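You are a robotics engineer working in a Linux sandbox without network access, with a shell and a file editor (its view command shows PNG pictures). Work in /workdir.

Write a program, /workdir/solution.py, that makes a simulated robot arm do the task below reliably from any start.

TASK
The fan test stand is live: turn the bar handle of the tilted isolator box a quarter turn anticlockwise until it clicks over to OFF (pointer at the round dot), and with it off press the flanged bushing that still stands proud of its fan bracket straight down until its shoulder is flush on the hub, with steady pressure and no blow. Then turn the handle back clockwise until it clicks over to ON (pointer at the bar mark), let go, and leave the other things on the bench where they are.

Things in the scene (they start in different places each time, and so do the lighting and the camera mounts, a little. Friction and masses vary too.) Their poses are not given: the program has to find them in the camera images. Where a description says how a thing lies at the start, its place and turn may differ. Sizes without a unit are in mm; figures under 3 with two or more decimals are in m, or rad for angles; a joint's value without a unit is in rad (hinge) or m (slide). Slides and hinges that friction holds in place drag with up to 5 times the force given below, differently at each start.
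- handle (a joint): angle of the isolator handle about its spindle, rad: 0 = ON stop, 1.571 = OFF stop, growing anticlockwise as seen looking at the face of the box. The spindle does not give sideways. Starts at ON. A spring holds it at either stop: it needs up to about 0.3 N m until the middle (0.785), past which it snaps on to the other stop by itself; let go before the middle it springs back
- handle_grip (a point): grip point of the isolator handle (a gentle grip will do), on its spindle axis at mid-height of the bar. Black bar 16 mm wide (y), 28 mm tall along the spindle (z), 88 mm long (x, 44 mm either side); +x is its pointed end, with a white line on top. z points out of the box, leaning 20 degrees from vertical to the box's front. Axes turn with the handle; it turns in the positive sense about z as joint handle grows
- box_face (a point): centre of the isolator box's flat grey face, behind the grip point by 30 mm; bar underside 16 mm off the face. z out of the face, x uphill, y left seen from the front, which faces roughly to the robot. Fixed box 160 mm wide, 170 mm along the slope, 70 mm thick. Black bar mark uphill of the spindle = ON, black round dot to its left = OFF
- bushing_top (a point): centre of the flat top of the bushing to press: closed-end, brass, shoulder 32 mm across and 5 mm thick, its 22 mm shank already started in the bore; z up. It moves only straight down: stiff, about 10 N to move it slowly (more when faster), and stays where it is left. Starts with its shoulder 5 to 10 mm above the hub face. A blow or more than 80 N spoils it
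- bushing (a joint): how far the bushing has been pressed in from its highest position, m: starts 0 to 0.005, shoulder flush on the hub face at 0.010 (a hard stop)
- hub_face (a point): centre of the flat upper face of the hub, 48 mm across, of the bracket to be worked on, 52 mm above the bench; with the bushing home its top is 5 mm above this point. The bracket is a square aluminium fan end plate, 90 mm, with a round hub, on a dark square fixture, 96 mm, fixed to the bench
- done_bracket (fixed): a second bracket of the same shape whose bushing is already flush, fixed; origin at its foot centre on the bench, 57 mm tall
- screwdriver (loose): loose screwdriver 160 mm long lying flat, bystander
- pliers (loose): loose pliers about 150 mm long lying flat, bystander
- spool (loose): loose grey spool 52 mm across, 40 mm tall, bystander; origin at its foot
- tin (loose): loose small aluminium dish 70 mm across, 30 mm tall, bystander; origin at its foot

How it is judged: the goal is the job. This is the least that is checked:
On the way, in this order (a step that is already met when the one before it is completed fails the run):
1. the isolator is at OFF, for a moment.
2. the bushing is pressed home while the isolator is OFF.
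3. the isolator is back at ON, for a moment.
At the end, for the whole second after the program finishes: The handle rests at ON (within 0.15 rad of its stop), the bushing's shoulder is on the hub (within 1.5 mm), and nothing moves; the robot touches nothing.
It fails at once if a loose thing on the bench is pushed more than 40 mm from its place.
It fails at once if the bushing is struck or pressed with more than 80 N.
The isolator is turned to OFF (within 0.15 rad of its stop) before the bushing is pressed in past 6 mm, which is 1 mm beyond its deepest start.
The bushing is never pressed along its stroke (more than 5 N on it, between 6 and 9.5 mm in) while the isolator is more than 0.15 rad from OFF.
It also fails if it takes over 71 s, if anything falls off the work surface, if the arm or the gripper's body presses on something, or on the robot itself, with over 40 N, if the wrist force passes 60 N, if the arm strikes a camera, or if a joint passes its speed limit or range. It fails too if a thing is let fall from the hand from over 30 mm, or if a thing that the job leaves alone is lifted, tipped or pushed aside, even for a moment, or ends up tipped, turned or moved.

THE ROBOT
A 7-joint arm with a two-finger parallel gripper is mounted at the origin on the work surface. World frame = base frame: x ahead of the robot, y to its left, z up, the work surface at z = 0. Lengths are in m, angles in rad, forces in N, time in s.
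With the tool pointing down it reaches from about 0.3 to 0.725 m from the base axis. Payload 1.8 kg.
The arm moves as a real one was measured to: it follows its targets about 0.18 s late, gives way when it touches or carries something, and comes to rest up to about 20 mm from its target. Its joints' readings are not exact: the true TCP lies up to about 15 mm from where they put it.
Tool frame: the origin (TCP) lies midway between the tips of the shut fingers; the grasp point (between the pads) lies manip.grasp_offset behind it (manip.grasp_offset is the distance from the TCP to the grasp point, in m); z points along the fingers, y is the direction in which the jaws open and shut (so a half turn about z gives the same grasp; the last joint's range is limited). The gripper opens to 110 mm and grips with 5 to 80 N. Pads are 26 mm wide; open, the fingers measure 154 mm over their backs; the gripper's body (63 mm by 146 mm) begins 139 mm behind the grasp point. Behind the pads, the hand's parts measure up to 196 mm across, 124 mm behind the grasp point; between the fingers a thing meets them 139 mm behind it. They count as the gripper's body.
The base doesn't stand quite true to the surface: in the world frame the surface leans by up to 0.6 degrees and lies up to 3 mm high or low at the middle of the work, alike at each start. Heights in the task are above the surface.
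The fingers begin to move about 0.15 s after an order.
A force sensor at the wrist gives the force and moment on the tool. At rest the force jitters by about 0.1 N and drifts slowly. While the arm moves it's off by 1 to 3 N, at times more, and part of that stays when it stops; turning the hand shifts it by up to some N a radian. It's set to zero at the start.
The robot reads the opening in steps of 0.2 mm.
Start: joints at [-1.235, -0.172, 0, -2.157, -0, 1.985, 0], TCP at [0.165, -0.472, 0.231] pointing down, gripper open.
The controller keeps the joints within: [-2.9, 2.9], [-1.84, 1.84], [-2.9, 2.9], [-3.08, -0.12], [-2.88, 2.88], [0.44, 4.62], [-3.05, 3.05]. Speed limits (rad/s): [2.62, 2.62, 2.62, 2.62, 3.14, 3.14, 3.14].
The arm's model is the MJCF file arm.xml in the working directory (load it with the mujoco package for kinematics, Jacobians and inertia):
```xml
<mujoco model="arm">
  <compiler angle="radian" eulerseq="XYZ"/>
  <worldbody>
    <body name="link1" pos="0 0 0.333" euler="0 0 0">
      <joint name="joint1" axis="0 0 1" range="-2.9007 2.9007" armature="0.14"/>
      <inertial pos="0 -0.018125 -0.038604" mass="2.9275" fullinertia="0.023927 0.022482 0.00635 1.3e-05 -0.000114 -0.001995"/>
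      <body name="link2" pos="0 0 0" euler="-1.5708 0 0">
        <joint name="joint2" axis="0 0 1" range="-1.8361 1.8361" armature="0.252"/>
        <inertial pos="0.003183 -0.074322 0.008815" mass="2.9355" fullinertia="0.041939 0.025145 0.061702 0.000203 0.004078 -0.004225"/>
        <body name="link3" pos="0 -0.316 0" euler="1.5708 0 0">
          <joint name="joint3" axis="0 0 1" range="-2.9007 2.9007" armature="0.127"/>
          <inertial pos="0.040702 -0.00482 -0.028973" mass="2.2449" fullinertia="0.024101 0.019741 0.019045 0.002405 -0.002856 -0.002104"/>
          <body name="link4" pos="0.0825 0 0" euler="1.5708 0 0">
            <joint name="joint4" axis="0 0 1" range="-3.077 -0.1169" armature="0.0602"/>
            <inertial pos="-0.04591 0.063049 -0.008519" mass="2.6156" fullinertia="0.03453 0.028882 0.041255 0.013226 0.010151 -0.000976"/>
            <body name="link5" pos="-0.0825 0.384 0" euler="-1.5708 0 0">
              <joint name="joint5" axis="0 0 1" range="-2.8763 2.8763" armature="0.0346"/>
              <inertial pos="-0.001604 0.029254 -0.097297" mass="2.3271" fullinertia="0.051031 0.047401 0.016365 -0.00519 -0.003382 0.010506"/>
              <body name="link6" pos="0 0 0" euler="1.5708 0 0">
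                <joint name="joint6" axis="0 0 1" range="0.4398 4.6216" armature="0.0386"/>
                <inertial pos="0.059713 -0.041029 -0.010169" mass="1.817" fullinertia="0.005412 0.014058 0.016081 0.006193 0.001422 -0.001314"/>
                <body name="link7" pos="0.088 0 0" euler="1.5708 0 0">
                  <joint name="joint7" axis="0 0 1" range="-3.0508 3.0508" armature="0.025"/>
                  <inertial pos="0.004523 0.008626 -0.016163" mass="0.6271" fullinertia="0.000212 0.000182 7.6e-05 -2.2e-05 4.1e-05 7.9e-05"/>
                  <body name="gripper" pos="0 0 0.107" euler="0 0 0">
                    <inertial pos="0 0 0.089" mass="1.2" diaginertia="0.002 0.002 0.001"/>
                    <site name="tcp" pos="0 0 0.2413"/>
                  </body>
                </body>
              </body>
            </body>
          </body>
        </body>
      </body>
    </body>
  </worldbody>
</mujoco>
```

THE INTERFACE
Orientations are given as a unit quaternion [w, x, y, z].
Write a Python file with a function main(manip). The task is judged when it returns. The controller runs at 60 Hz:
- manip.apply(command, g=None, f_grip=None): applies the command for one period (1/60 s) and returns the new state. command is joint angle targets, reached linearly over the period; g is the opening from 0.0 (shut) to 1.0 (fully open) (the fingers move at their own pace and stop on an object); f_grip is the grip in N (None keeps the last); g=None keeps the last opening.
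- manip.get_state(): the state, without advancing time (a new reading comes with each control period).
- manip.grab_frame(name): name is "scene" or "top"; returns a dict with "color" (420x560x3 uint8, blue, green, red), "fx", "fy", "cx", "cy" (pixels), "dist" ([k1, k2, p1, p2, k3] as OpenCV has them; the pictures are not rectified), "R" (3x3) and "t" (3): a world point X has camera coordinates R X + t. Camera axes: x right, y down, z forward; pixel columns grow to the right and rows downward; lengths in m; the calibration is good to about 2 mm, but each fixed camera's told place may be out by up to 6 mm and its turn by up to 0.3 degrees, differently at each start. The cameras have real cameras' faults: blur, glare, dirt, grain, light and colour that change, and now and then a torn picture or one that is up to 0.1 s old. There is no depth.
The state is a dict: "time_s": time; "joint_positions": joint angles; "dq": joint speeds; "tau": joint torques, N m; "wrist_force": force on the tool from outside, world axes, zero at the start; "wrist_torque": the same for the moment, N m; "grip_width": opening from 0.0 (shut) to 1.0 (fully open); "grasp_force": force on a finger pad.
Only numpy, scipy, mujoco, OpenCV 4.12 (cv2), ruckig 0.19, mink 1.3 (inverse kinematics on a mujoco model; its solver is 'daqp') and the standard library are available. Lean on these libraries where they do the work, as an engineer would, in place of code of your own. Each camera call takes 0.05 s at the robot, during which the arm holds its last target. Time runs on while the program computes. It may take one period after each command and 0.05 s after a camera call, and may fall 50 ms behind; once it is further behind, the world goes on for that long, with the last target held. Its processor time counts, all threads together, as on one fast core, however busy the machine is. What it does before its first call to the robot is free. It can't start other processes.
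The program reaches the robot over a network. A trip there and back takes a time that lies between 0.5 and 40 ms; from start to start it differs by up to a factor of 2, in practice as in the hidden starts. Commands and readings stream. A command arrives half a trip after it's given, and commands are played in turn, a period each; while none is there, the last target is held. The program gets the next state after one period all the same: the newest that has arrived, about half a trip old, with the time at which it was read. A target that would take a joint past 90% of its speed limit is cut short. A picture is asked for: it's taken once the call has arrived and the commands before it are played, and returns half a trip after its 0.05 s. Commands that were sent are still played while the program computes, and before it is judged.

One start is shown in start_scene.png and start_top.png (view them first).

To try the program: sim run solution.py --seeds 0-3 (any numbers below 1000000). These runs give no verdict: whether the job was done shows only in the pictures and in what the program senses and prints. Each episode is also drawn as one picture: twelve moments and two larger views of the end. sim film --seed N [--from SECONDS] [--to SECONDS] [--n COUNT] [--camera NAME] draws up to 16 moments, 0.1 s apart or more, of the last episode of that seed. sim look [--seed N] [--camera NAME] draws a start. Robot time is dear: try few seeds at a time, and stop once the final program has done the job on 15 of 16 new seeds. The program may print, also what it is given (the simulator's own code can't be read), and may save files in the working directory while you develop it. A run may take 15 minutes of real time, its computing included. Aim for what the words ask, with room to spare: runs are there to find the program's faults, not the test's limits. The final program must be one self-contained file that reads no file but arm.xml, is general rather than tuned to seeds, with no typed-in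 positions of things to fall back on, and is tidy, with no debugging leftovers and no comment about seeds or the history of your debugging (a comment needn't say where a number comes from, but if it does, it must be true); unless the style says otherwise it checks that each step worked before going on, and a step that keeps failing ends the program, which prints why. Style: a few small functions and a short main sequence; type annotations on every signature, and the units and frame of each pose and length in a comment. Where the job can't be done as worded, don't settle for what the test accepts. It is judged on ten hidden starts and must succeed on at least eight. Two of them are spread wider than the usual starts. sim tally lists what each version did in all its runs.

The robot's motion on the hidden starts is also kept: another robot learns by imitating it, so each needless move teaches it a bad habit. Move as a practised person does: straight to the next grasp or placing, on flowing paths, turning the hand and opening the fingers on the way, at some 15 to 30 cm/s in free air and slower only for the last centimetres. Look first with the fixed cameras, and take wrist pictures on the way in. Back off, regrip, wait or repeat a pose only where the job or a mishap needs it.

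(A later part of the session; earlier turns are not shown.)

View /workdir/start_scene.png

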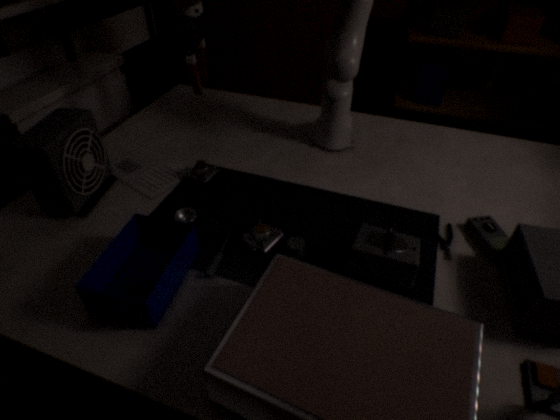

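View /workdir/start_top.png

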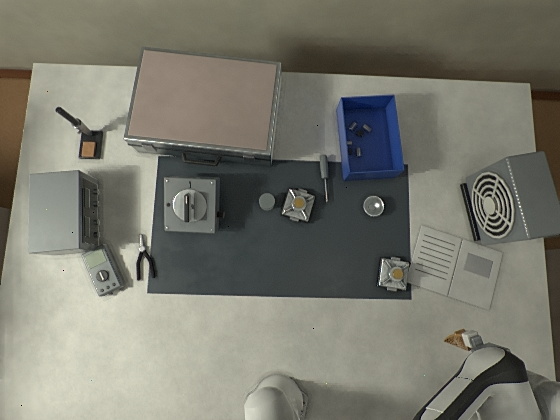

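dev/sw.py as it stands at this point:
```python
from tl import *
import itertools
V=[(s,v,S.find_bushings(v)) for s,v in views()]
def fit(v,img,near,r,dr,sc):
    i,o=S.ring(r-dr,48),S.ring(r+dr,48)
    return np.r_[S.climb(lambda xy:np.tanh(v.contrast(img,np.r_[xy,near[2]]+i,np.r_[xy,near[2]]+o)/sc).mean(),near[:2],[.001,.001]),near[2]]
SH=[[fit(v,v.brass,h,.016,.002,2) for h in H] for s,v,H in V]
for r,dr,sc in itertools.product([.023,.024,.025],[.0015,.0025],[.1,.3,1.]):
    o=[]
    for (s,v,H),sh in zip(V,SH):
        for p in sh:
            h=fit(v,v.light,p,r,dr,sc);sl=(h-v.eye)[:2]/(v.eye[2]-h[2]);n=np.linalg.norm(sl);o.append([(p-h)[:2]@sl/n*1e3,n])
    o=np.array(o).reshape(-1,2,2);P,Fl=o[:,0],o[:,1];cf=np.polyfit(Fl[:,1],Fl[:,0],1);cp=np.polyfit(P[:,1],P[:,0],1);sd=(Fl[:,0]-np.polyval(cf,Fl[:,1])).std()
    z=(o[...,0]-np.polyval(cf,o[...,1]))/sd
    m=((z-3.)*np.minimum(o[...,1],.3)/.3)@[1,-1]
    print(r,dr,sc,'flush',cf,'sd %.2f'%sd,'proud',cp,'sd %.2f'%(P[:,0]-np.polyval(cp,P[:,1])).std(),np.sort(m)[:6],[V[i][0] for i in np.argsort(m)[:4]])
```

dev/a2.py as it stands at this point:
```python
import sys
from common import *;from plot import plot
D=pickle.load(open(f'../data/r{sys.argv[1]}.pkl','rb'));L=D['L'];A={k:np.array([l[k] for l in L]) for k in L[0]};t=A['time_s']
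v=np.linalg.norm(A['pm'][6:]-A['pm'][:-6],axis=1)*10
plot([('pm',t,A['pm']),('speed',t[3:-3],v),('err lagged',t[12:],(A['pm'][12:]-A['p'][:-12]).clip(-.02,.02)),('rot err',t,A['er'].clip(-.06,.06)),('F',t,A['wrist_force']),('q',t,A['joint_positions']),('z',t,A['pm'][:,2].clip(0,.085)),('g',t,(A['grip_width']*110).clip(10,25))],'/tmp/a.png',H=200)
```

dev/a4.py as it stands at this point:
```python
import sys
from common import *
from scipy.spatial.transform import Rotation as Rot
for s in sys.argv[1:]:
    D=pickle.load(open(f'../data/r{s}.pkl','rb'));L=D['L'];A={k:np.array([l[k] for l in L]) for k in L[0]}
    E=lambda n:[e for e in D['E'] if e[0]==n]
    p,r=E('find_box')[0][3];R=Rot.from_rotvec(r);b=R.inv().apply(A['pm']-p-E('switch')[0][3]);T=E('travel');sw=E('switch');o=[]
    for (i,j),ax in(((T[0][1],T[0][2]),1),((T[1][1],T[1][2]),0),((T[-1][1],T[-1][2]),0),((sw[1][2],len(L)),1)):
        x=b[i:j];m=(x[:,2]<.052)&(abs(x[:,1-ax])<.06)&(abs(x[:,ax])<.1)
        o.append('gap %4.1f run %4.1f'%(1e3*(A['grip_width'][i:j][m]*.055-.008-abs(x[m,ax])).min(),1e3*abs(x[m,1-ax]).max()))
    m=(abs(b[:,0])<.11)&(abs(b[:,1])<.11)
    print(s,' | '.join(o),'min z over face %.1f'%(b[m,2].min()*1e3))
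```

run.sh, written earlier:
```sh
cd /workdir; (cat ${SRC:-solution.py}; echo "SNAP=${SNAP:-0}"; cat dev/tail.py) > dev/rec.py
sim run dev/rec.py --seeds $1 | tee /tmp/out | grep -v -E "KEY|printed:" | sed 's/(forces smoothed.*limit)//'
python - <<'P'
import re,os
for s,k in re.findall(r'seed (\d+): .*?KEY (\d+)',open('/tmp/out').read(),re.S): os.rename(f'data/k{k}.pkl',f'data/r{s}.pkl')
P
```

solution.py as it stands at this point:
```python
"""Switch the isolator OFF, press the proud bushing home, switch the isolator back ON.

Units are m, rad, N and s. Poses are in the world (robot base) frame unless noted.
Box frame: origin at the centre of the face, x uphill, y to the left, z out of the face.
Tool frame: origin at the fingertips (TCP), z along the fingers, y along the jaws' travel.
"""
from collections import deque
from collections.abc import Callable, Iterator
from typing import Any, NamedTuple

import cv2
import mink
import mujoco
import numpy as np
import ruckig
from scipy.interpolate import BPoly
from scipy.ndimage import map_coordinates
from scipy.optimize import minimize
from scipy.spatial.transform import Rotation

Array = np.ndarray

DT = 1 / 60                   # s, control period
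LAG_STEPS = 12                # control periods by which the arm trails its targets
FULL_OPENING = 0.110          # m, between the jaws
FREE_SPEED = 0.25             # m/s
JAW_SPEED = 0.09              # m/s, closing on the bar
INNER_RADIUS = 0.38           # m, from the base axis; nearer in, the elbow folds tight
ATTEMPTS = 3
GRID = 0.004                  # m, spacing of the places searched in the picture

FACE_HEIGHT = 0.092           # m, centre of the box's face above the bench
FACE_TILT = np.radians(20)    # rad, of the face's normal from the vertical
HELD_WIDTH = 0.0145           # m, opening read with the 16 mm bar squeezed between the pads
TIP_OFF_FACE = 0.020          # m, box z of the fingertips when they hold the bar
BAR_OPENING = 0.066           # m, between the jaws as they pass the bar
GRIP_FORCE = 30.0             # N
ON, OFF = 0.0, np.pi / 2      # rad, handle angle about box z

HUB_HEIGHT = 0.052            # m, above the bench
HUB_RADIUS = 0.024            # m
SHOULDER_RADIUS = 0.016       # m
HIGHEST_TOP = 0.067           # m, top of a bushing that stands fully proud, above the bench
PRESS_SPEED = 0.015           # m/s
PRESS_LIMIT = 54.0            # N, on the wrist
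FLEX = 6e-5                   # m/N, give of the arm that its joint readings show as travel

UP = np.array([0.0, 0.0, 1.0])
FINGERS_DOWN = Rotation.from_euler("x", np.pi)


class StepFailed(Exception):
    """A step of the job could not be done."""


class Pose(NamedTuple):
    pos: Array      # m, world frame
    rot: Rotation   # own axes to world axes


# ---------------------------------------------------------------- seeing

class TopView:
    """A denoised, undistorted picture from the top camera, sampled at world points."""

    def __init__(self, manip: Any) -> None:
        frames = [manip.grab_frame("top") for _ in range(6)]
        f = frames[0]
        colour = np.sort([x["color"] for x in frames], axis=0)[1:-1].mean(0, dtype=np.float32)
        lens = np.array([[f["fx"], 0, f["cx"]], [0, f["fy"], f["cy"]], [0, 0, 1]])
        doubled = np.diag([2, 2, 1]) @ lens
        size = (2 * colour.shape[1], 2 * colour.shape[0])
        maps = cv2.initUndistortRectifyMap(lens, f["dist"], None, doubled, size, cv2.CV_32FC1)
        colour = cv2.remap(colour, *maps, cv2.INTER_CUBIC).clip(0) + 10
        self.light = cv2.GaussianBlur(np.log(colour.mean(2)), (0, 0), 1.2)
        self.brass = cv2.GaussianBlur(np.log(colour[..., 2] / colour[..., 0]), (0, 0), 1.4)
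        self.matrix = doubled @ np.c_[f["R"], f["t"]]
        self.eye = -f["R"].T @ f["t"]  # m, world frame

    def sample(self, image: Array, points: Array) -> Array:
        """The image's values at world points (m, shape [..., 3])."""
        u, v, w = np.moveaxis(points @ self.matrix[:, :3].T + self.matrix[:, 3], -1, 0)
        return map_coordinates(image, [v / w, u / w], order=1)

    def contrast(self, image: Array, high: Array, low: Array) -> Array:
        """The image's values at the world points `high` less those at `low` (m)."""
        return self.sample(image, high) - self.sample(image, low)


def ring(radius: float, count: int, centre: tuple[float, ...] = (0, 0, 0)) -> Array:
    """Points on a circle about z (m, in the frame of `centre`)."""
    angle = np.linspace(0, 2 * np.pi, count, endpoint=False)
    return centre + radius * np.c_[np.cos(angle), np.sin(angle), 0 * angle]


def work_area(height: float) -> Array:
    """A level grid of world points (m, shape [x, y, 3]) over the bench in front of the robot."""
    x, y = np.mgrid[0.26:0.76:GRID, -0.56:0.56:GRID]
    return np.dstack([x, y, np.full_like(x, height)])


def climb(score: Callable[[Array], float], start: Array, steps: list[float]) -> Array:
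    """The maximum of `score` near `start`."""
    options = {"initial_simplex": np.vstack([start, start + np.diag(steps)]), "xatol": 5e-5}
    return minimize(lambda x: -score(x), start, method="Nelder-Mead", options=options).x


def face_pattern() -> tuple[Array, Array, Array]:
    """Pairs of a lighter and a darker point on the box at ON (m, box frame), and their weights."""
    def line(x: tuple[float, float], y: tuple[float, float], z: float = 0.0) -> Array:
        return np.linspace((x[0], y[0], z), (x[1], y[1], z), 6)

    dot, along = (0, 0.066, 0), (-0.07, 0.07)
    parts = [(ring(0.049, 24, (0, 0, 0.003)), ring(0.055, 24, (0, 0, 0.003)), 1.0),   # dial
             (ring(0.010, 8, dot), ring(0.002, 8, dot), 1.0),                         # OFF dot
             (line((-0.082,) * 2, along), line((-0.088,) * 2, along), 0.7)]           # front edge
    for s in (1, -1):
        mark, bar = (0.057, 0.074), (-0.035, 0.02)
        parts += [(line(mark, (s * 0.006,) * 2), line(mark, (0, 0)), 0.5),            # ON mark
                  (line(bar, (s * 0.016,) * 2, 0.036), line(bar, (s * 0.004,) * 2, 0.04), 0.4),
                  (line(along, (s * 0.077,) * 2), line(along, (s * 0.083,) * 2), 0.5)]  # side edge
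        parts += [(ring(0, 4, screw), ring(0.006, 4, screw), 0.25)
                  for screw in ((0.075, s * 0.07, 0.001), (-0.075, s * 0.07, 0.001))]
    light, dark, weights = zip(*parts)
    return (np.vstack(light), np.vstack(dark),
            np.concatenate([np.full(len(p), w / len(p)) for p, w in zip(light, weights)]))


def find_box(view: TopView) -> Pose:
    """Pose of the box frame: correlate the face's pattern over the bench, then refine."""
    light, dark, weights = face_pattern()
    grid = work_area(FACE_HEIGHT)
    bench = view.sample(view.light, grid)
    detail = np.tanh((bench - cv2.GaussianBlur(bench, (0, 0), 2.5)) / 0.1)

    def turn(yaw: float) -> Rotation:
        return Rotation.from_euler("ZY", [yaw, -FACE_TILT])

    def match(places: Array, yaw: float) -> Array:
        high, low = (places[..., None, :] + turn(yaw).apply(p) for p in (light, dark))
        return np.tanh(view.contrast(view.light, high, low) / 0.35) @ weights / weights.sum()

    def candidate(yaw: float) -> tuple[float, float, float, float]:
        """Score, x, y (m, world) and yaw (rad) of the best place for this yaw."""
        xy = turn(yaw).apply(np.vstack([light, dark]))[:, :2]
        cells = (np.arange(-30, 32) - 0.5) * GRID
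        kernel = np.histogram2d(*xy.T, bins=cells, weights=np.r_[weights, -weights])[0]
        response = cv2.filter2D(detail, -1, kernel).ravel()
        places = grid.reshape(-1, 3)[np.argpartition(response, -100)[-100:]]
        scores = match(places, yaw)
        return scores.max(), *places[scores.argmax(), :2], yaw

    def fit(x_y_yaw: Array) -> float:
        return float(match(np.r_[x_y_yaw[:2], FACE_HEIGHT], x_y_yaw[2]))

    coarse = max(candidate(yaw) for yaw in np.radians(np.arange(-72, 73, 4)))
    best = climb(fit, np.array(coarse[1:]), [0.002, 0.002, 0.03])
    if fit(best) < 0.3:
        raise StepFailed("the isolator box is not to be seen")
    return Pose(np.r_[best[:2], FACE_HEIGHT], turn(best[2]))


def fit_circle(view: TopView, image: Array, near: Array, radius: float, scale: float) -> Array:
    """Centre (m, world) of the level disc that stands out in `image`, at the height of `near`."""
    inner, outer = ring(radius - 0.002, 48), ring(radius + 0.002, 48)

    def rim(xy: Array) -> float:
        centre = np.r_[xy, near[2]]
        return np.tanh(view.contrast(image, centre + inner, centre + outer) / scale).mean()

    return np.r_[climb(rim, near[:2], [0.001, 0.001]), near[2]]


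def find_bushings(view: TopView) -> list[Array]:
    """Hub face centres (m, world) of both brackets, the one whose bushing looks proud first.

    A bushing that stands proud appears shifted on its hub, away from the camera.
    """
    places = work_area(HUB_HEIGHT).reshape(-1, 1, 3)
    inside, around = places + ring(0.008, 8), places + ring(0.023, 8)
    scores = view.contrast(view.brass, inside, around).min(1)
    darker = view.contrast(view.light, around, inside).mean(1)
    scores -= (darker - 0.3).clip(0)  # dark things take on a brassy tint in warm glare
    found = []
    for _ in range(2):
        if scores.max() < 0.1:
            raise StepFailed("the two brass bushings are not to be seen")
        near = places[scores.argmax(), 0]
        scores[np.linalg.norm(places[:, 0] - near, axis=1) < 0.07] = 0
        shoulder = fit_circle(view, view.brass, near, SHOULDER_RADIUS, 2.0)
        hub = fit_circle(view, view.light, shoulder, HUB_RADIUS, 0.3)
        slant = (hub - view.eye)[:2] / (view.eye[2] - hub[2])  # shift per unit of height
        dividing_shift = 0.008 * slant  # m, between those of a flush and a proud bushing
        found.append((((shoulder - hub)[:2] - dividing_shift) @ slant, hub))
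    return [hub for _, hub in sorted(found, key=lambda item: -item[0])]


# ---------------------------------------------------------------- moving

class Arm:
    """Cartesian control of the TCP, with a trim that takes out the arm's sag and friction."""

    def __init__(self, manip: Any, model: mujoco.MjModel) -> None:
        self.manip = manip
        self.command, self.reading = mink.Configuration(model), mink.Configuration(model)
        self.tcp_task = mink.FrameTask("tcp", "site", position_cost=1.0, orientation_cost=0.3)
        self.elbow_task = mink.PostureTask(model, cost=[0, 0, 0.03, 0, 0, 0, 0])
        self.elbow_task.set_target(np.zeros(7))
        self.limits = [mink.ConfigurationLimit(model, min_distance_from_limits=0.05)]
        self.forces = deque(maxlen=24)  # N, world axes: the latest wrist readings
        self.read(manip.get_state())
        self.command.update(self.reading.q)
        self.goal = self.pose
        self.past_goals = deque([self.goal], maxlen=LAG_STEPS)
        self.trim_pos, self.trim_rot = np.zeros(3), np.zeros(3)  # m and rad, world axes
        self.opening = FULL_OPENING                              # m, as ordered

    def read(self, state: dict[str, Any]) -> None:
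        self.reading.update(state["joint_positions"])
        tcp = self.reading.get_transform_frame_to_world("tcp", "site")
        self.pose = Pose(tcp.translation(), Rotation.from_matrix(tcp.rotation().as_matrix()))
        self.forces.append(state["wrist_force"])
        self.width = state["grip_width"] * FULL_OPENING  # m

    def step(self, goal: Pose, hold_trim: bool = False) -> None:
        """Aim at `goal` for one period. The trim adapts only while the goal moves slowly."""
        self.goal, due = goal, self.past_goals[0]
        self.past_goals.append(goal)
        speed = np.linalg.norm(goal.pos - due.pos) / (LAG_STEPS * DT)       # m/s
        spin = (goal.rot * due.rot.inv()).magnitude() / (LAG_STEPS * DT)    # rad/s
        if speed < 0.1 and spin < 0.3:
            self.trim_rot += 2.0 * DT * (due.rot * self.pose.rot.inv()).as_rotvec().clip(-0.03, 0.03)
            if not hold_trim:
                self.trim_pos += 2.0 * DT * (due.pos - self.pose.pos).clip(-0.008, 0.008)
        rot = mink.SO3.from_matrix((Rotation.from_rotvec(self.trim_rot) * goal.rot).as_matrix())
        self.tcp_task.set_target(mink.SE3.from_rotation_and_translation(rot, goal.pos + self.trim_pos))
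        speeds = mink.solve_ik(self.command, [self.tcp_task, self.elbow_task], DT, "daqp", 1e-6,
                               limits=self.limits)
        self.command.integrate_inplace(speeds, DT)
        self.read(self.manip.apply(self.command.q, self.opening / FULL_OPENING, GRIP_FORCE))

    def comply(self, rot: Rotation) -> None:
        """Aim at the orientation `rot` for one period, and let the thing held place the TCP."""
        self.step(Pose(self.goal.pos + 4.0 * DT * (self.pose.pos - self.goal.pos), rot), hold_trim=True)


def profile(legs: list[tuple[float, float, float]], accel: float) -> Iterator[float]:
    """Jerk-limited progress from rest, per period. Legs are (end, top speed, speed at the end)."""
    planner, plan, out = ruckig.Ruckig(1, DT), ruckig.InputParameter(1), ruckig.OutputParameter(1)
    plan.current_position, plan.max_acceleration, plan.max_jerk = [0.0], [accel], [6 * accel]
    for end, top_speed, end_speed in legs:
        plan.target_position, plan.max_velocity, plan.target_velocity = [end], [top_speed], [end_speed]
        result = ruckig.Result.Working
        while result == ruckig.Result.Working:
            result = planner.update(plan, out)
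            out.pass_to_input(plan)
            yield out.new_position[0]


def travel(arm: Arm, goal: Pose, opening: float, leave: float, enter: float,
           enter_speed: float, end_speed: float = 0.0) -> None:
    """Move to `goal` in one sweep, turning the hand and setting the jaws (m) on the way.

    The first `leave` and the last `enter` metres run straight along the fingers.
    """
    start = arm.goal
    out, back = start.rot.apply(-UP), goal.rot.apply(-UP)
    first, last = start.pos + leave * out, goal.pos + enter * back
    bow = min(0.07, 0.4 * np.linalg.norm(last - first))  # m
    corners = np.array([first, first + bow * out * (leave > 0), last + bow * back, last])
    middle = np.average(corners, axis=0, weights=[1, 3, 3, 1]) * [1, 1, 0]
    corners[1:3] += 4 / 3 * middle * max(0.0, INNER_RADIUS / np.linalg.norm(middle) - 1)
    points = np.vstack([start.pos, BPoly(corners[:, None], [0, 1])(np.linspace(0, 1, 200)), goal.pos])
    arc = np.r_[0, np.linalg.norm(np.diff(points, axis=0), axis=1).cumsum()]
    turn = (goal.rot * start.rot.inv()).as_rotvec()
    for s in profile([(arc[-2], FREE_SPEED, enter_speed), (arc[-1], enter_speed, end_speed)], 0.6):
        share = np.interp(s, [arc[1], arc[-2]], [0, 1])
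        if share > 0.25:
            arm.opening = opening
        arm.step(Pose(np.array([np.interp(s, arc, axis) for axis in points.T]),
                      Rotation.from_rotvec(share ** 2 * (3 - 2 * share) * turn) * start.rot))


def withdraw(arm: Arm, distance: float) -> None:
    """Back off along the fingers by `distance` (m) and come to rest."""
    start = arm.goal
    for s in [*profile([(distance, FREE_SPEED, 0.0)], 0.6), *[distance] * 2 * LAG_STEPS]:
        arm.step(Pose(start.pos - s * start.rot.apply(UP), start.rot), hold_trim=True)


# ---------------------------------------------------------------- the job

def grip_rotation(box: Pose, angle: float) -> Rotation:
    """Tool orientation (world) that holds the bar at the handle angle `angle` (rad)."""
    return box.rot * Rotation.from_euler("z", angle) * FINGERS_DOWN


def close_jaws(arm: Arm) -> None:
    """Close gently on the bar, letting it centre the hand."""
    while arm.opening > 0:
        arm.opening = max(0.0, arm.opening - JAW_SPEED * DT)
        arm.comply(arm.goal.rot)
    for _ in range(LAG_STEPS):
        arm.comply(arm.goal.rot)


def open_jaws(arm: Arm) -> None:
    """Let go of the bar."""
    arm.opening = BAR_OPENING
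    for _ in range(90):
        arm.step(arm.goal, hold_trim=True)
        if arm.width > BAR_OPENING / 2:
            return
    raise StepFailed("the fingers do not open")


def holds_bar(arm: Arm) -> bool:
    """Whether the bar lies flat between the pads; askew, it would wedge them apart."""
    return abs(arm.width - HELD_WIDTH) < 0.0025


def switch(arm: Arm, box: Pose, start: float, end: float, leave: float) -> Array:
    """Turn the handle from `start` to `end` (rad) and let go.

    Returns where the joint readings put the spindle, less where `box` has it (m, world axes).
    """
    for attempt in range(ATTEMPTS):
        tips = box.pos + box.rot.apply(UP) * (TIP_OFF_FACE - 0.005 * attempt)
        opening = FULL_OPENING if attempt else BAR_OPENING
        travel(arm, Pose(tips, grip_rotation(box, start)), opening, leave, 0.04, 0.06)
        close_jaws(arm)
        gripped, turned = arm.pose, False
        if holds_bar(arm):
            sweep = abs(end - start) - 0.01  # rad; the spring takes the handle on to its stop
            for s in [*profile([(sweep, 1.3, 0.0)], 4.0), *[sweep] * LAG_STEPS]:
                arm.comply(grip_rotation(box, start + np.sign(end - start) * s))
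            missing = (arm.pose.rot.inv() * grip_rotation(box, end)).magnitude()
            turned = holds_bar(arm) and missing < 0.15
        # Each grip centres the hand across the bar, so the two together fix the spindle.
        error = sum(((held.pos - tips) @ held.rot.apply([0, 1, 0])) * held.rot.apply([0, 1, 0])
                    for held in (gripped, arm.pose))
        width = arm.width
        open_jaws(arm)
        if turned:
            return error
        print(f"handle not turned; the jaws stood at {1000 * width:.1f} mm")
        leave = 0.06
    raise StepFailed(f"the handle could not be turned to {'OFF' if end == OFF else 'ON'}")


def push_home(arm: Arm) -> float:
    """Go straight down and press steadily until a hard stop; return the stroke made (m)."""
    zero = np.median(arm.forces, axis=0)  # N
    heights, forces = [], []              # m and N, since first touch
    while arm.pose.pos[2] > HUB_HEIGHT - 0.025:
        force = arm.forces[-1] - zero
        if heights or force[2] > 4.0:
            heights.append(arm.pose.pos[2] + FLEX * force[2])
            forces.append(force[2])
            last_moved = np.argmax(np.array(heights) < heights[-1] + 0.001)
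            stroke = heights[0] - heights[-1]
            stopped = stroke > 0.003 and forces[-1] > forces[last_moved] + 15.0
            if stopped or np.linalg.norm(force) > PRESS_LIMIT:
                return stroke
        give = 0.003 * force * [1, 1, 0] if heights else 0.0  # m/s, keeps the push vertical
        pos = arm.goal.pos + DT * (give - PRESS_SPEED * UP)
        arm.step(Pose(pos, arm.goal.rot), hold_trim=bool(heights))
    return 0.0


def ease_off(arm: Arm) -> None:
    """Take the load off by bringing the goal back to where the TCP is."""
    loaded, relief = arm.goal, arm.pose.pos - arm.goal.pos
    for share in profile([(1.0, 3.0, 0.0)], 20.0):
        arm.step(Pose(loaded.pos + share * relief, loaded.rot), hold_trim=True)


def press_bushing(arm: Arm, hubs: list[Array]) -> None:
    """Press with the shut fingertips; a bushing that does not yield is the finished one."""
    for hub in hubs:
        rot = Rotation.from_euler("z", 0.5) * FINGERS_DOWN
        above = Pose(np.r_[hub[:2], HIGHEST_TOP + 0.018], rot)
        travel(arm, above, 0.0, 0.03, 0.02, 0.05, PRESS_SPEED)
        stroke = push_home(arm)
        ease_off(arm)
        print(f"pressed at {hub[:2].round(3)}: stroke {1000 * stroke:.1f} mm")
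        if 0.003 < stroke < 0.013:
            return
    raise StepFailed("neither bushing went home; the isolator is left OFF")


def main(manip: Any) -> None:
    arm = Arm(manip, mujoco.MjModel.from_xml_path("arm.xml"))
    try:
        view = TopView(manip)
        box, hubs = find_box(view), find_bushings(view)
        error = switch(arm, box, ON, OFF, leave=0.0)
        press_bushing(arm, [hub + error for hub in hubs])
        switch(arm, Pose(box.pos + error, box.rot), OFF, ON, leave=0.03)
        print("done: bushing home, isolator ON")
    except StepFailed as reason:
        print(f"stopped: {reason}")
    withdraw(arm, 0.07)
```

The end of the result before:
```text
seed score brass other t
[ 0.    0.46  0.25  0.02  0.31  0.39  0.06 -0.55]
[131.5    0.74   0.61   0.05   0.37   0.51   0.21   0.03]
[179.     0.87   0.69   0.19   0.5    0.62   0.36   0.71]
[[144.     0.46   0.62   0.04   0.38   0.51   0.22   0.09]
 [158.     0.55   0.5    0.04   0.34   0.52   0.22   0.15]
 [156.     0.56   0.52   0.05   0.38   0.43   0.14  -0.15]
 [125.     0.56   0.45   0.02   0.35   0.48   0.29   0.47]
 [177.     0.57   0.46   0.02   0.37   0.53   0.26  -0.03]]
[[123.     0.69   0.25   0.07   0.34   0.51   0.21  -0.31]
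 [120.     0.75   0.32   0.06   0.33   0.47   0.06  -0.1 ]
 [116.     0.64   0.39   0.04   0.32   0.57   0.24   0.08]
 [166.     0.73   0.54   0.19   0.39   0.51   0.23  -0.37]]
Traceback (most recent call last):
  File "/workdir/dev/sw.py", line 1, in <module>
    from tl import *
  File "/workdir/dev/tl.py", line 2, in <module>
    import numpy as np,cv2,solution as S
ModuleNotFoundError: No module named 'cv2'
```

```bash
cd /workdir; OMP_NUM_THREADS=1 python dev/sw.py
```

```text
0.023 0.0015 0.1 flush [0.05 0.86] sd 0.50 proud [16.6   0.37] sd 1.45 [-0.27  0.34  0.55  1.01  1.06  1.13] [162, 166, 116, 139]
0.023 0.0015 0.3 flush [0.51 0.86] sd 0.48 proud [16.61  0.45] sd 1.35 [0.67 0.79 0.92 1.   1.06 1.16] [162, 116, 134, 11]
0.023 0.0015 1.0 flush [0.45 0.88] sd 0.54 proud [16.82  0.44] sd 1.35 [0.58 0.84 0.91 1.15 1.15 1.28] [116, 134, 162, 139]
0.023 0.0025 0.1 flush [0.02 0.85] sd 0.50 proud [16.03  0.71] sd 1.54 [-0.85  0.05  1.02  1.36  1.41  1.46] [162, 166, 116, 11]
0.023 0.0025 0.3 flush [0.51 0.92] sd 0.50 proud [16.36  0.7 ] sd 1.42 [0.17 0.73 0.77 0.79 0.93 1.43] [162, 134, 116, 166]
0.023 0.0025 1.0 flush [0.97 0.87] sd 0.56 proud [16.55  0.71] sd 1.38 [0.32 0.55 0.92 1.12 1.2  1.44] [116, 134, 11, 139]
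0.024 0.0015 0.1 flush [0.41 0.79] sd 0.52 proud [17.63 -0.09] sd 1.34 [0.14 0.17 0.47 0.88 0.94 1.09] [116, 162, 166, 139]
0.024 0.0015 0.3 flush [0.41 0.86] sd 0.50 proud [16.84 -0.08] sd 1.31 [0.06 0.19 0.31 0.54 0.78 0.78] [116, 139, 162, 134]
0.024 0.0015 1.0 flush [0.45 0.87] sd 0.50 proud [16.62 -0.06] sd 1.32 [0.02 0.17 0.29 0.53 0.62 0.73] [116, 139, 134, 162]
0.024 0.0025 0.1 flush [0.5  0.78] sd 0.55 proud [17.6   0.21] sd 1.37 [0.36 0.39 0.64 0.72 0.82 0.89] [116, 162, 104, 134]
0.024 0.0025 0.3 flush [0.84 0.8 ] sd 0.51 proud [17.09  0.05] sd 1.27 [0.2  0.38 0.48 0.51 0.67 0.97] [116, 162, 134, 139]
0.024 0.0025 1.0 flush [0.8  0.86] sd 0.51 proud [16.71  0.1 ] sd 1.28 [0.21 0.38 0.52 0.55 0.83 0.98] [116, 134, 162, 139]
0.025 0.0015 0.1 flush [1.4 0.7] sd 0.61 proud [16.82 -0.14] sd 1.30 [-0.67 -0.33  0.42  0.55  0.63  0.77] [116, 139, 104, 134]
0.025 0.0015 0.3 flush [1.01 0.81] sd 0.55 proud [16.06 -0.28] sd 1.30 [-0.74 -0.59 -0.25  0.39  0.44  0.61] [116, 139, 134, 117]
0.025 0.0015 1.0 flush [0.69 0.89] sd 0.54 proud [15.81 -0.29] sd 1.33 [-0.88 -0.73 -0.23  0.03  0.24  0.3 ] [139, 116, 134, 153]
0.025 0.0025 0.1 flush [1.94 0.58] sd 0.66 proud [17.05  0.02] sd 1.41 [-2.05 -0.58 -0.39  0.26  0.59  0.79] [107, 116, 139, 134]
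0.025 0.0025 0.3 flush [1.35 0.73] sd 0.56 proud [16.52 -0.15] sd 1.31 [-0.51 -0.5  -0.13  0.53  0.56  0.73] [139, 116, 134, 162]
0.025 0.0025 1.0 flush [1.12 0.8 ] sd 0.54 proud [16.18 -0.22] sd 1.32 [-0.71 -0.38 -0.27  0.15  0.36  0.53] [139, 116, 134, 162]
```

```bash
cd /workdir; python - <<'E'
s=open('solution.py').read()
def rep(a,b):
    global s
    assert s.count(a)==1,a
    s=s.replace(a,b)
rep("HUB_RADIUS = 0.024            # m\n","HUB_RADIUS = 0.023            # m, of the hub's bright face as it looks from above\n")
rep("ring(radius - 0.002, 48), ring(radius + 0.002, 48)","ring(radius - 0.0015, 48), ring(radius + 0.0015, 48)")
rep('''        dividing_shift = 0.008 * slant  # m, between those of a flush and a proud bushing
        found.append((((shoulder - hub)[:2] - dividing_shift) @ slant, hub))
''','''        evidence = (shoulder - hub)[:2] @ slant - PROUD_SHIFT * np.linalg.norm(slant)
        found.append((evidence, hub))
''')
rep("PRESS_SPEED = ","PROUD_SHIFT = 0.0023          # m, apparent shift on the hub that divides flush from proud\nPRESS_HEADING = 0.5           # rad, of tool x about world z; keeps the wrist mid-range\nPRESS_SPEED = ")
rep('''    for hub in hubs:
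        rot = Rotation.from_euler("z", 0.5) * FINGERS_DOWN
''','''    rot = Rotation.from_euler("z", PRESS_HEADING) * FINGERS_DOWN
    for hub in hubs:
''')
rep("TIP_OFF_FACE = 0.020","TIP_OFF_FACE = 0.024");rep("BAR_OPENING = 0.066","BAR_OPENING = 0.074")
rep("leave, 0.04, 0.06)","leave, 0.038, 0.06)")
rep("PRESS_LIMIT = 54.0            # N, on the wrist","PRESS_LIMIT = 54.0            # N, most that the press may put on the wrist")
rep("missing < 0.15","missing < 0.1")
a=s.index("def push_home");b=s.index("def ease_off")
s=s[:a]+'''def push_home(arm: Arm) -> float:
    """Go straight down and press steadily until a hard stop; return the stroke made (m)."""
    zero = np.median(arm.forces, axis=0)  # N
    heights, loads = [], []               # m and N, over the present contact
    for _ in range(round(14 / DT)):
        force = arm.forces[-1] - zero
        load = np.linalg.norm(force)
        if force[2] < (2.0 if heights else 4.0):
            heights, loads = [], []
            if arm.pose.pos[2] < HUB_HEIGHT - 0.02:
                break
        else:
            heights.append(arm.pose.pos[2] + FLEX * force[2])
            loads.append(load)
            stroke = heights[0] - heights[-1]
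            stalled = np.array(loads)[np.array(heights) < heights[-1] + 0.001]
            at_stop = stroke > MIN_STROKE and load > stalled[0] + 15.0
            if at_stop or np.count_nonzero(stalled > PRESS_LIMIT - 4.0) * DT > 0.8:
                return stroke
        speed = PRESS_SPEED * min(1.0, (PRESS_LIMIT - load) / 6.0)
        give = 0.003 * force * [1, 1, 0] if heights else 0.0  # m/s, keeps the push vertical
        pos = arm.goal.pos + DT * (give - speed * UP)
        arm.step(Pose(pos, arm.goal.rot), hold_trim=bool(heights))
    return 0.0


'''+s[b:]
rep("0.003 < stroke < 0.013","MIN_STROKE < stroke < MAX_STROKE")
rep("FLEX = ","MIN_STROKE, MAX_STROKE = 0.003, 0.013  # m, believable readings of a 5 to 10 mm stroke\nFLEX = ")
rep('''    for s in [*profile([(distance, FREE_SPEED, 0.0)], 0.6), *[distance] * 2 * LAG_STEPS]:
        arm.step(Pose(start.pos - s * start.rot.apply(UP), start.rot), hold_trim=True)
''','''    for s in profile([(distance, FREE_SPEED, 0.0)], 0.6):
        arm.step(Pose(start.pos - s * start.rot.apply(UP), start.rot), hold_trim=True)
    for _ in range(90):
        if np.abs(arm.manip.apply(arm.command.q)["dq"]).max() < 0.01:
            break
''')
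rep('''def main(manip''','''def main(manip''')
rep('''# ---------------------------------------------------------------- moving
''','''def look(manip: Any) -> tuple[Pose, list[Array]]:
    """The box's pose and the hub centres (m, world), with fresh pictures if need be."""
    for _ in range(ATTEMPTS):
        view = TopView(manip)
        try:
            return find_box(view), find_bushings(view)
        except StepFailed as reason:
            print(reason)
    raise StepFailed("the bench could not be made out")


# ---------------------------------------------------------------- moving
''')
rep('''        view = TopView(manip)
        box, hubs = find_box(view), find_bushings(view)
''','''        box, hubs = look(manip)
''')
rep('''        error = switch(arm, box, ON, OFF, leave=0.0)''','''        error = switch(arm, box, ON, OFF, leave=0.0)  # m, from camera to arm coordinates''')
rep('''    Returns where the joint''','''    The hand first backs off by `leave` (m) from where it is.
    Returns where the joint''')
rep('''The first `leave` and the last `enter` metres run straight along the fingers.''','''The first `leave` and the last `enter` metres run straight along the fingers, the
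    last at `enter_speed`, slowing to `end_speed` (m/s).''')
rep("        self.goal = self.pose\n","        self.goal = self.pose  # of the TCP\n")
open('solution.py','w').write(s)
E
sed 's/box, hubs = look(manip)/box, hubs = look(manip); hubs=hubs[::-1]; box=Pose(box.pos+box.rot.apply([0,0,0.026]),box.rot)/' solution.py > dev/fault.py
SRC=dev/fault.py bash dev/run.sh 8; SNAP=1 bash dev/run.sh 116,127,134,139,162 2>&1; cd dev; python a2.py 8
```

View /tmp/a.png

```text
seed 8: ran (36.13 s, 0.17 s of it while the program computed)
  peaks : {'wrist_N': 53.25, 'joint_speed': 0.44}
    error [7.4 5.5 2.7]
    pressed at [ 0.463 -0.255]: stroke 0.1 mm
    pressed at [ 0.519 -0.053]: stroke 9.3 mm
    error [0.3 0.3 0.1]
    done: bushing home, isolator ON
seed 8 drawn, picture: /workdir/pics/film_26_8.png
1 run
seed 116: ran (26.49 s, 0.18 s of it while the program computed)
  peaks : {'wrist_N': 28.24, 'joint_speed': 0.44}
    error [10.9  1.6  4.1]
    pressed at [ 0.487 -0.202]: stroke 6.4 mm
    error [0.3 0.3 0.1]
    done: bushing home, isolator ON
seed 127: ran (24.32 s, 0.23 s of it while the program computed)
  peaks : {'wrist_N': 28.14, 'joint_speed': 0.44}
    error [6.5 1.4 2.5]
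    pressed at [ 0.474 -0.01 ]: stroke 8.0 mm
    error [-0.   0.1  0. ]
    done: bushing home, isolator ON
seed 134: ran (25.12 s, 0.26 s of it while the program computed)
  peaks : {'wrist_N': 28.26, 'joint_speed': 0.71}
    error [10.6  9.   5.3]
    pressed at [0.564 0.013]: stroke 8.7 mm
    error [-0.3  0.3 -0. ]
    done: bushing home, isolator ON
seed 139: ran (27.57 s, 0.2 s of it while the program computed)
  peaks : {'wrist_N': 26.82, 'joint_speed': 0.43}
    error [ 3.3 10.8 -0.1]
    pressed at [ 0.603 -0.209]: stroke 5.8 mm
    error [ 0.6 -0.1  0.2]
    done: bushing home, isolator ON
seed 162: ran (24.81 s, 0.18 s of it while the program computed)
  peaks : {'wrist_N': 27.81, 'joint_speed': 0.44}
    error [10.1  4.5  4.2]
    pressed at [ 0.551 -0.025]: stroke 5.3 mm
    error [-0.1  0.3  0. ]
    done: bushing home, isolator ON
seed 116 drawn, picture: /workdir/pics/film_31_116.png
seed 127 drawn, picture: /workdir/pics/film_31_127.png
seed 134 drawn, picture: /workdir/pics/film_31_134.png
seed 139 drawn, picture: /workdir/pics/film_31_139.png
seed 162 drawn, picture: /workdir/pics/film_31_162.png
5 run
```

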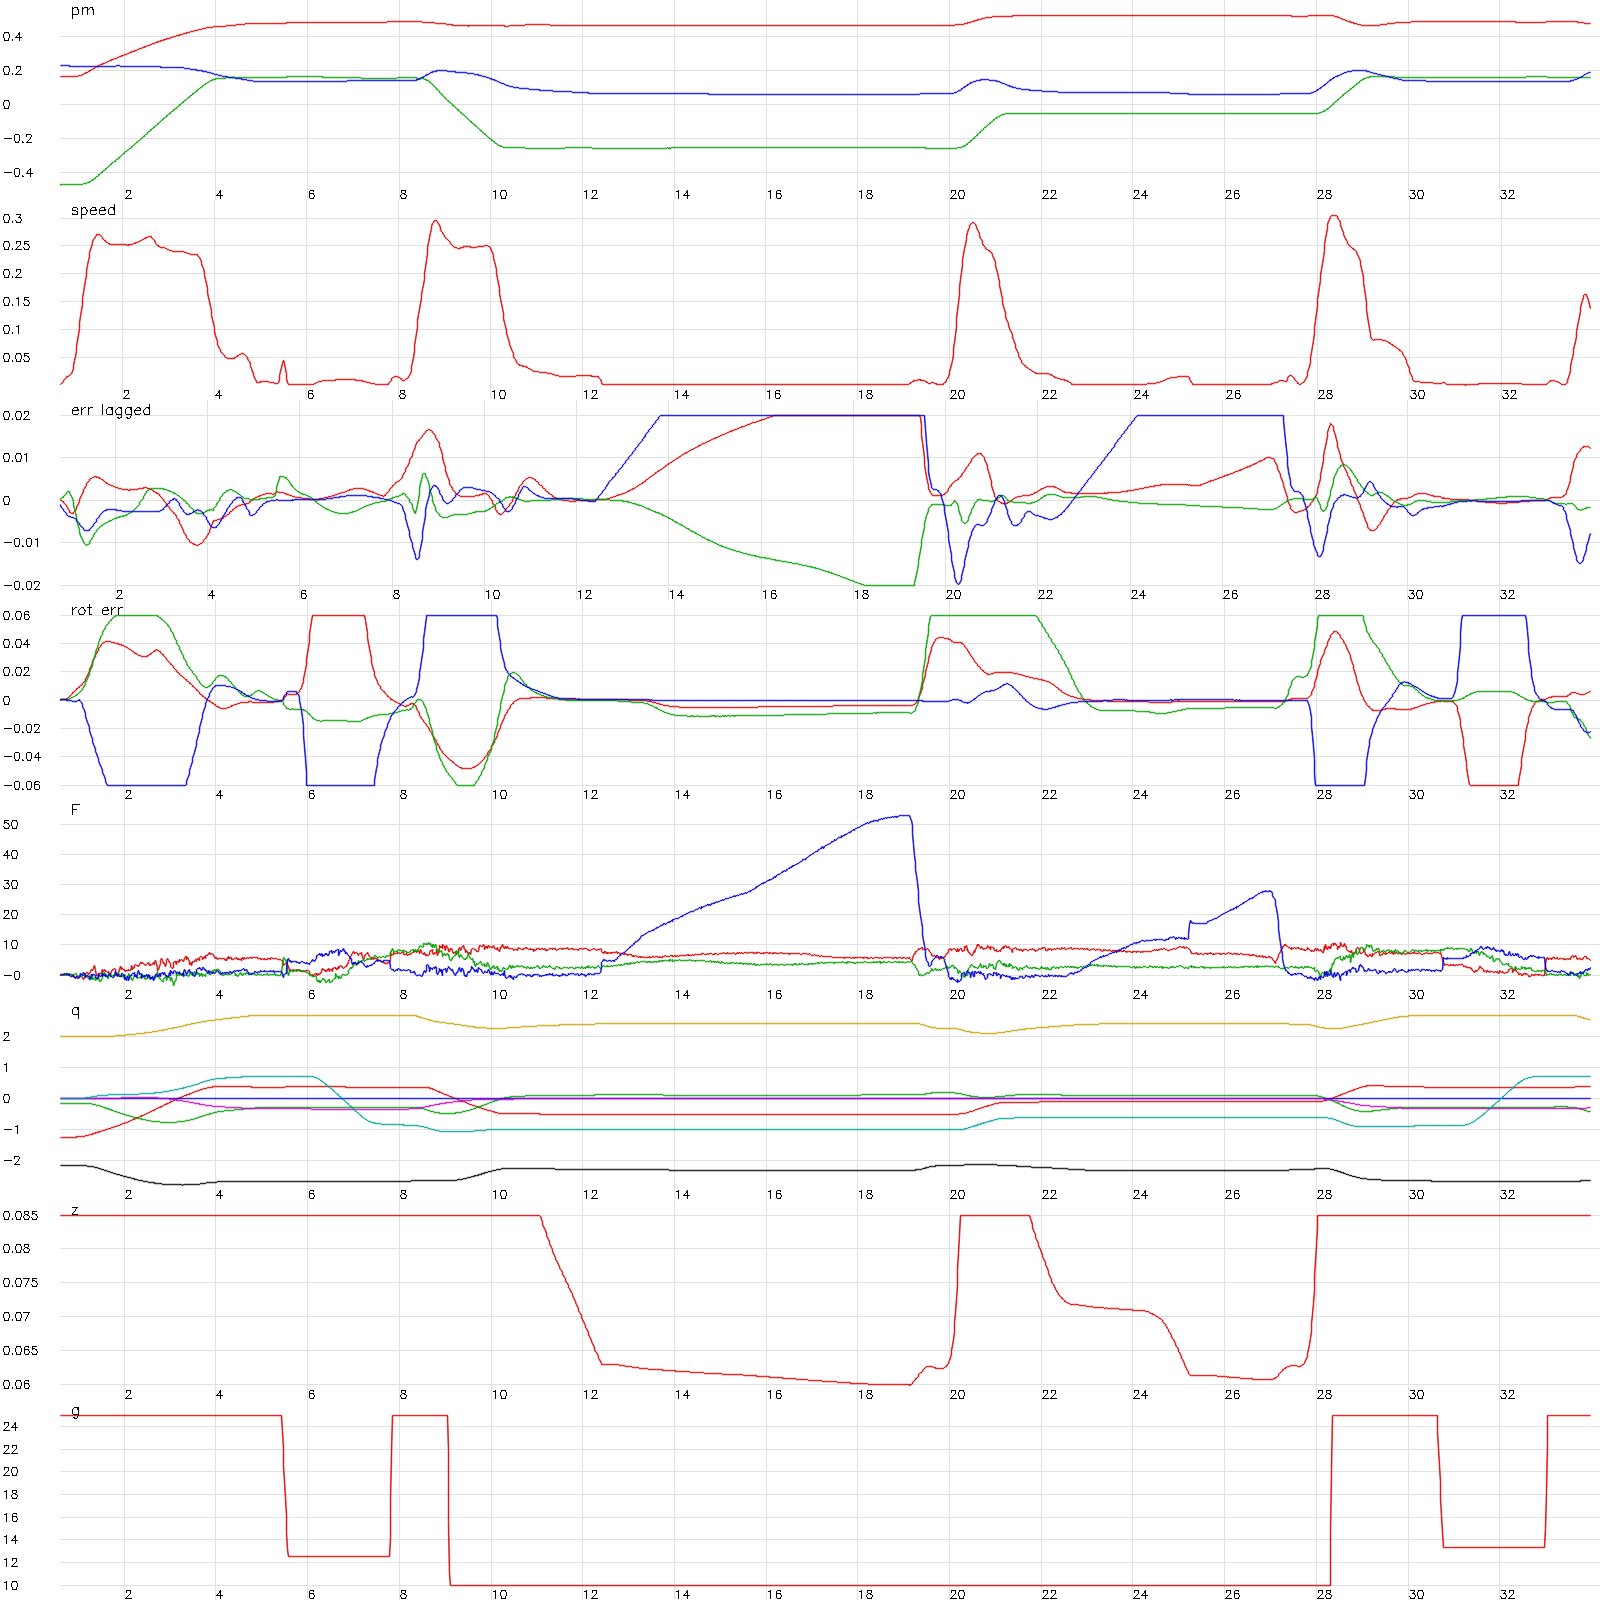

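```bash
cd /workdir; python - <<'E'
s=open('solution.py').read()
def rep(a,b):
    global s
    assert s.count(a)==1,a
    s=s.replace(a,b)
rep('''def ease_off(arm: Arm) -> None:
    """Take the load off by bringing the goal back to where the TCP is."""
    loaded, relief = arm.goal, arm.pose.pos - arm.goal.pos
    for share in profile([(1.0, 3.0, 0.0)], 20.0):
''','''def ease_off(arm: Arm, free_trim: Array) -> None:
    """Take the load off: the goal returns to the TCP, the turn's trim to `free_trim` (rad)."""
    loaded, relief = arm.goal, arm.pose.pos - arm.goal.pos
    loaded_trim = arm.trim_rot.copy()
    for share in profile([(1.0, 3.0, 0.0)], 20.0):
        arm.trim_rot = loaded_trim + share * (free_trim - loaded_trim)
''')
rep('''        stroke = push_home(arm)
        ease_off(arm)''','''        free_trim = arm.trim_rot.copy()
        stroke = push_home(arm)
        ease_off(arm, free_trim)''')
rep('''    for s in profile([(arc[-2], FREE_SPEED, enter_speed),''','''    turn_time = 1.5 * np.linalg.norm(turn) / TURN_SPEED  # s; the eased turn peaks at 1.5 x its mean
    speed = np.clip((arc[-2] - arc[1]) / max(turn_time, DT), 0.1, FREE_SPEED)
    for s in profile([(arc[-2], speed, enter_speed),''')
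rep("JAW_SPEED = ","TURN_SPEED = 1.4              # rad/s\nJAW_SPEED = ")
rep("(sweep, 1.3, 0.0)","(sweep, TURN_SPEED, 0.0)")
rep("0.005 * attempt","0.008 * attempt")
open('solution.py','w').write(s)
E
sed 's/box, hubs = look(manip)/box, hubs = look(manip); box=Pose(box.pos+box.rot.apply([0,0,0.036]),box.rot)/' solution.py > dev/fault.py
SRC=dev/fault.py bash dev/run.sh 9; cd dev; python a3.py 116 127 134 139 162; python a4.py 116 127 134 139 162
```

View /tmp/b0.png

```text
seed 9: ran (32.2 s, 0.18 s of it while the program computed)
  peaks : {'wrist_N': 28.12, 'joint_speed': 0.46}
    handle not turned; the jaws stood at 1.5 mm
    error [0.1 3.7 0.2]
    pressed at [ 0.443 -0.107]: stroke 6.2 mm
    handle not turned; the jaws stood at 1.5 mm
    error [0.4 0.2 0.1]
    done: bushing home, isolator ON
seed 9 drawn, picture: /workdir/pics/film_32_9.png
1 run
116 err [11.  2.  4.] xy track [-0.3  0.7] ztouch 68.1 zend 60.4 vtouch 17 Fslide 11.8 Fend 27.2 stroke 6.4 n 1 2 q4 -2.74 q7 1.05 vmax 0.31 dqend 0.145 [-0.  0. -2.] [ 1.  0. -3.]
127 err [7. 1. 2.] xy track [-0.2  0. ] ztouch 69.1 zend 59.7 vtouch 16 Fslide 12.1 Fend 27.6 stroke 8.0 n 1 2 q4 -2.81 q7 1.09 vmax 0.32 dqend 0.146 [-0.  1. -3.] [ 1. -0. -4.]
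134 err [11.  9.  5.] xy track [-0.5  0.1] ztouch 71.4 zend 61.3 vtouch 13 Fslide 12.1 Fend 27.5 stroke 8.7 n 1 2 q4 -2.70 q7 1.99 vmax 0.32 dqend 0.151 [ 0.  0. -3.] [ 2.  0. -4.]
139 err [ 3. 11. -0.] xy track [ 2.1 -0.6] ztouch 70.4 zend 63.3 vtouch 22 Fslide 11.0 Fend 26.3 stroke 5.8 n 1 2 q4 -2.73 q7 1.52 vmax 0.32 dqend 0.137 [ 2.  1. -2.] [ 3.  1. -2.]
162 err [10.  5.  4.] xy track [-0.2  0. ] ztouch 67.9 zend 61.3 vtouch 16 Fslide 12.2 Fend 27.1 stroke 5.3 n 1 2 q4 -2.82 q7 1.42 vmax 0.32 dqend 0.146 [-2.  2. -3.] [ 1.  0. -4.]
116 gap 27.2 run 18.3 | gap 13.4 run 16.7 | gap 21.7 run  1.9 | gap 16.4 run 15.2 min z over face 19.2
127 gap 26.8 run 13.3 | gap 13.6 run 14.2 | gap 26.4 run  7.3 | gap 16.0 run  6.5 min z over face 15.8
134 gap 25.3 run 22.2 | gap 13.4 run 15.8 | gap 26.3 run  1.7 | gap 14.9 run 11.9 min z over face 16.0
139 gap 15.8 run  3.2 | gap 13.3 run  7.6 | gap 24.0 run  2.3 | gap 12.0 run 12.6 min z over face 16.8
162 gap 27.6 run 17.1 | gap 13.2 run 19.0 | gap 27.0 run  7.1 | gap 16.2 run  6.0 min z over face 14.6
```

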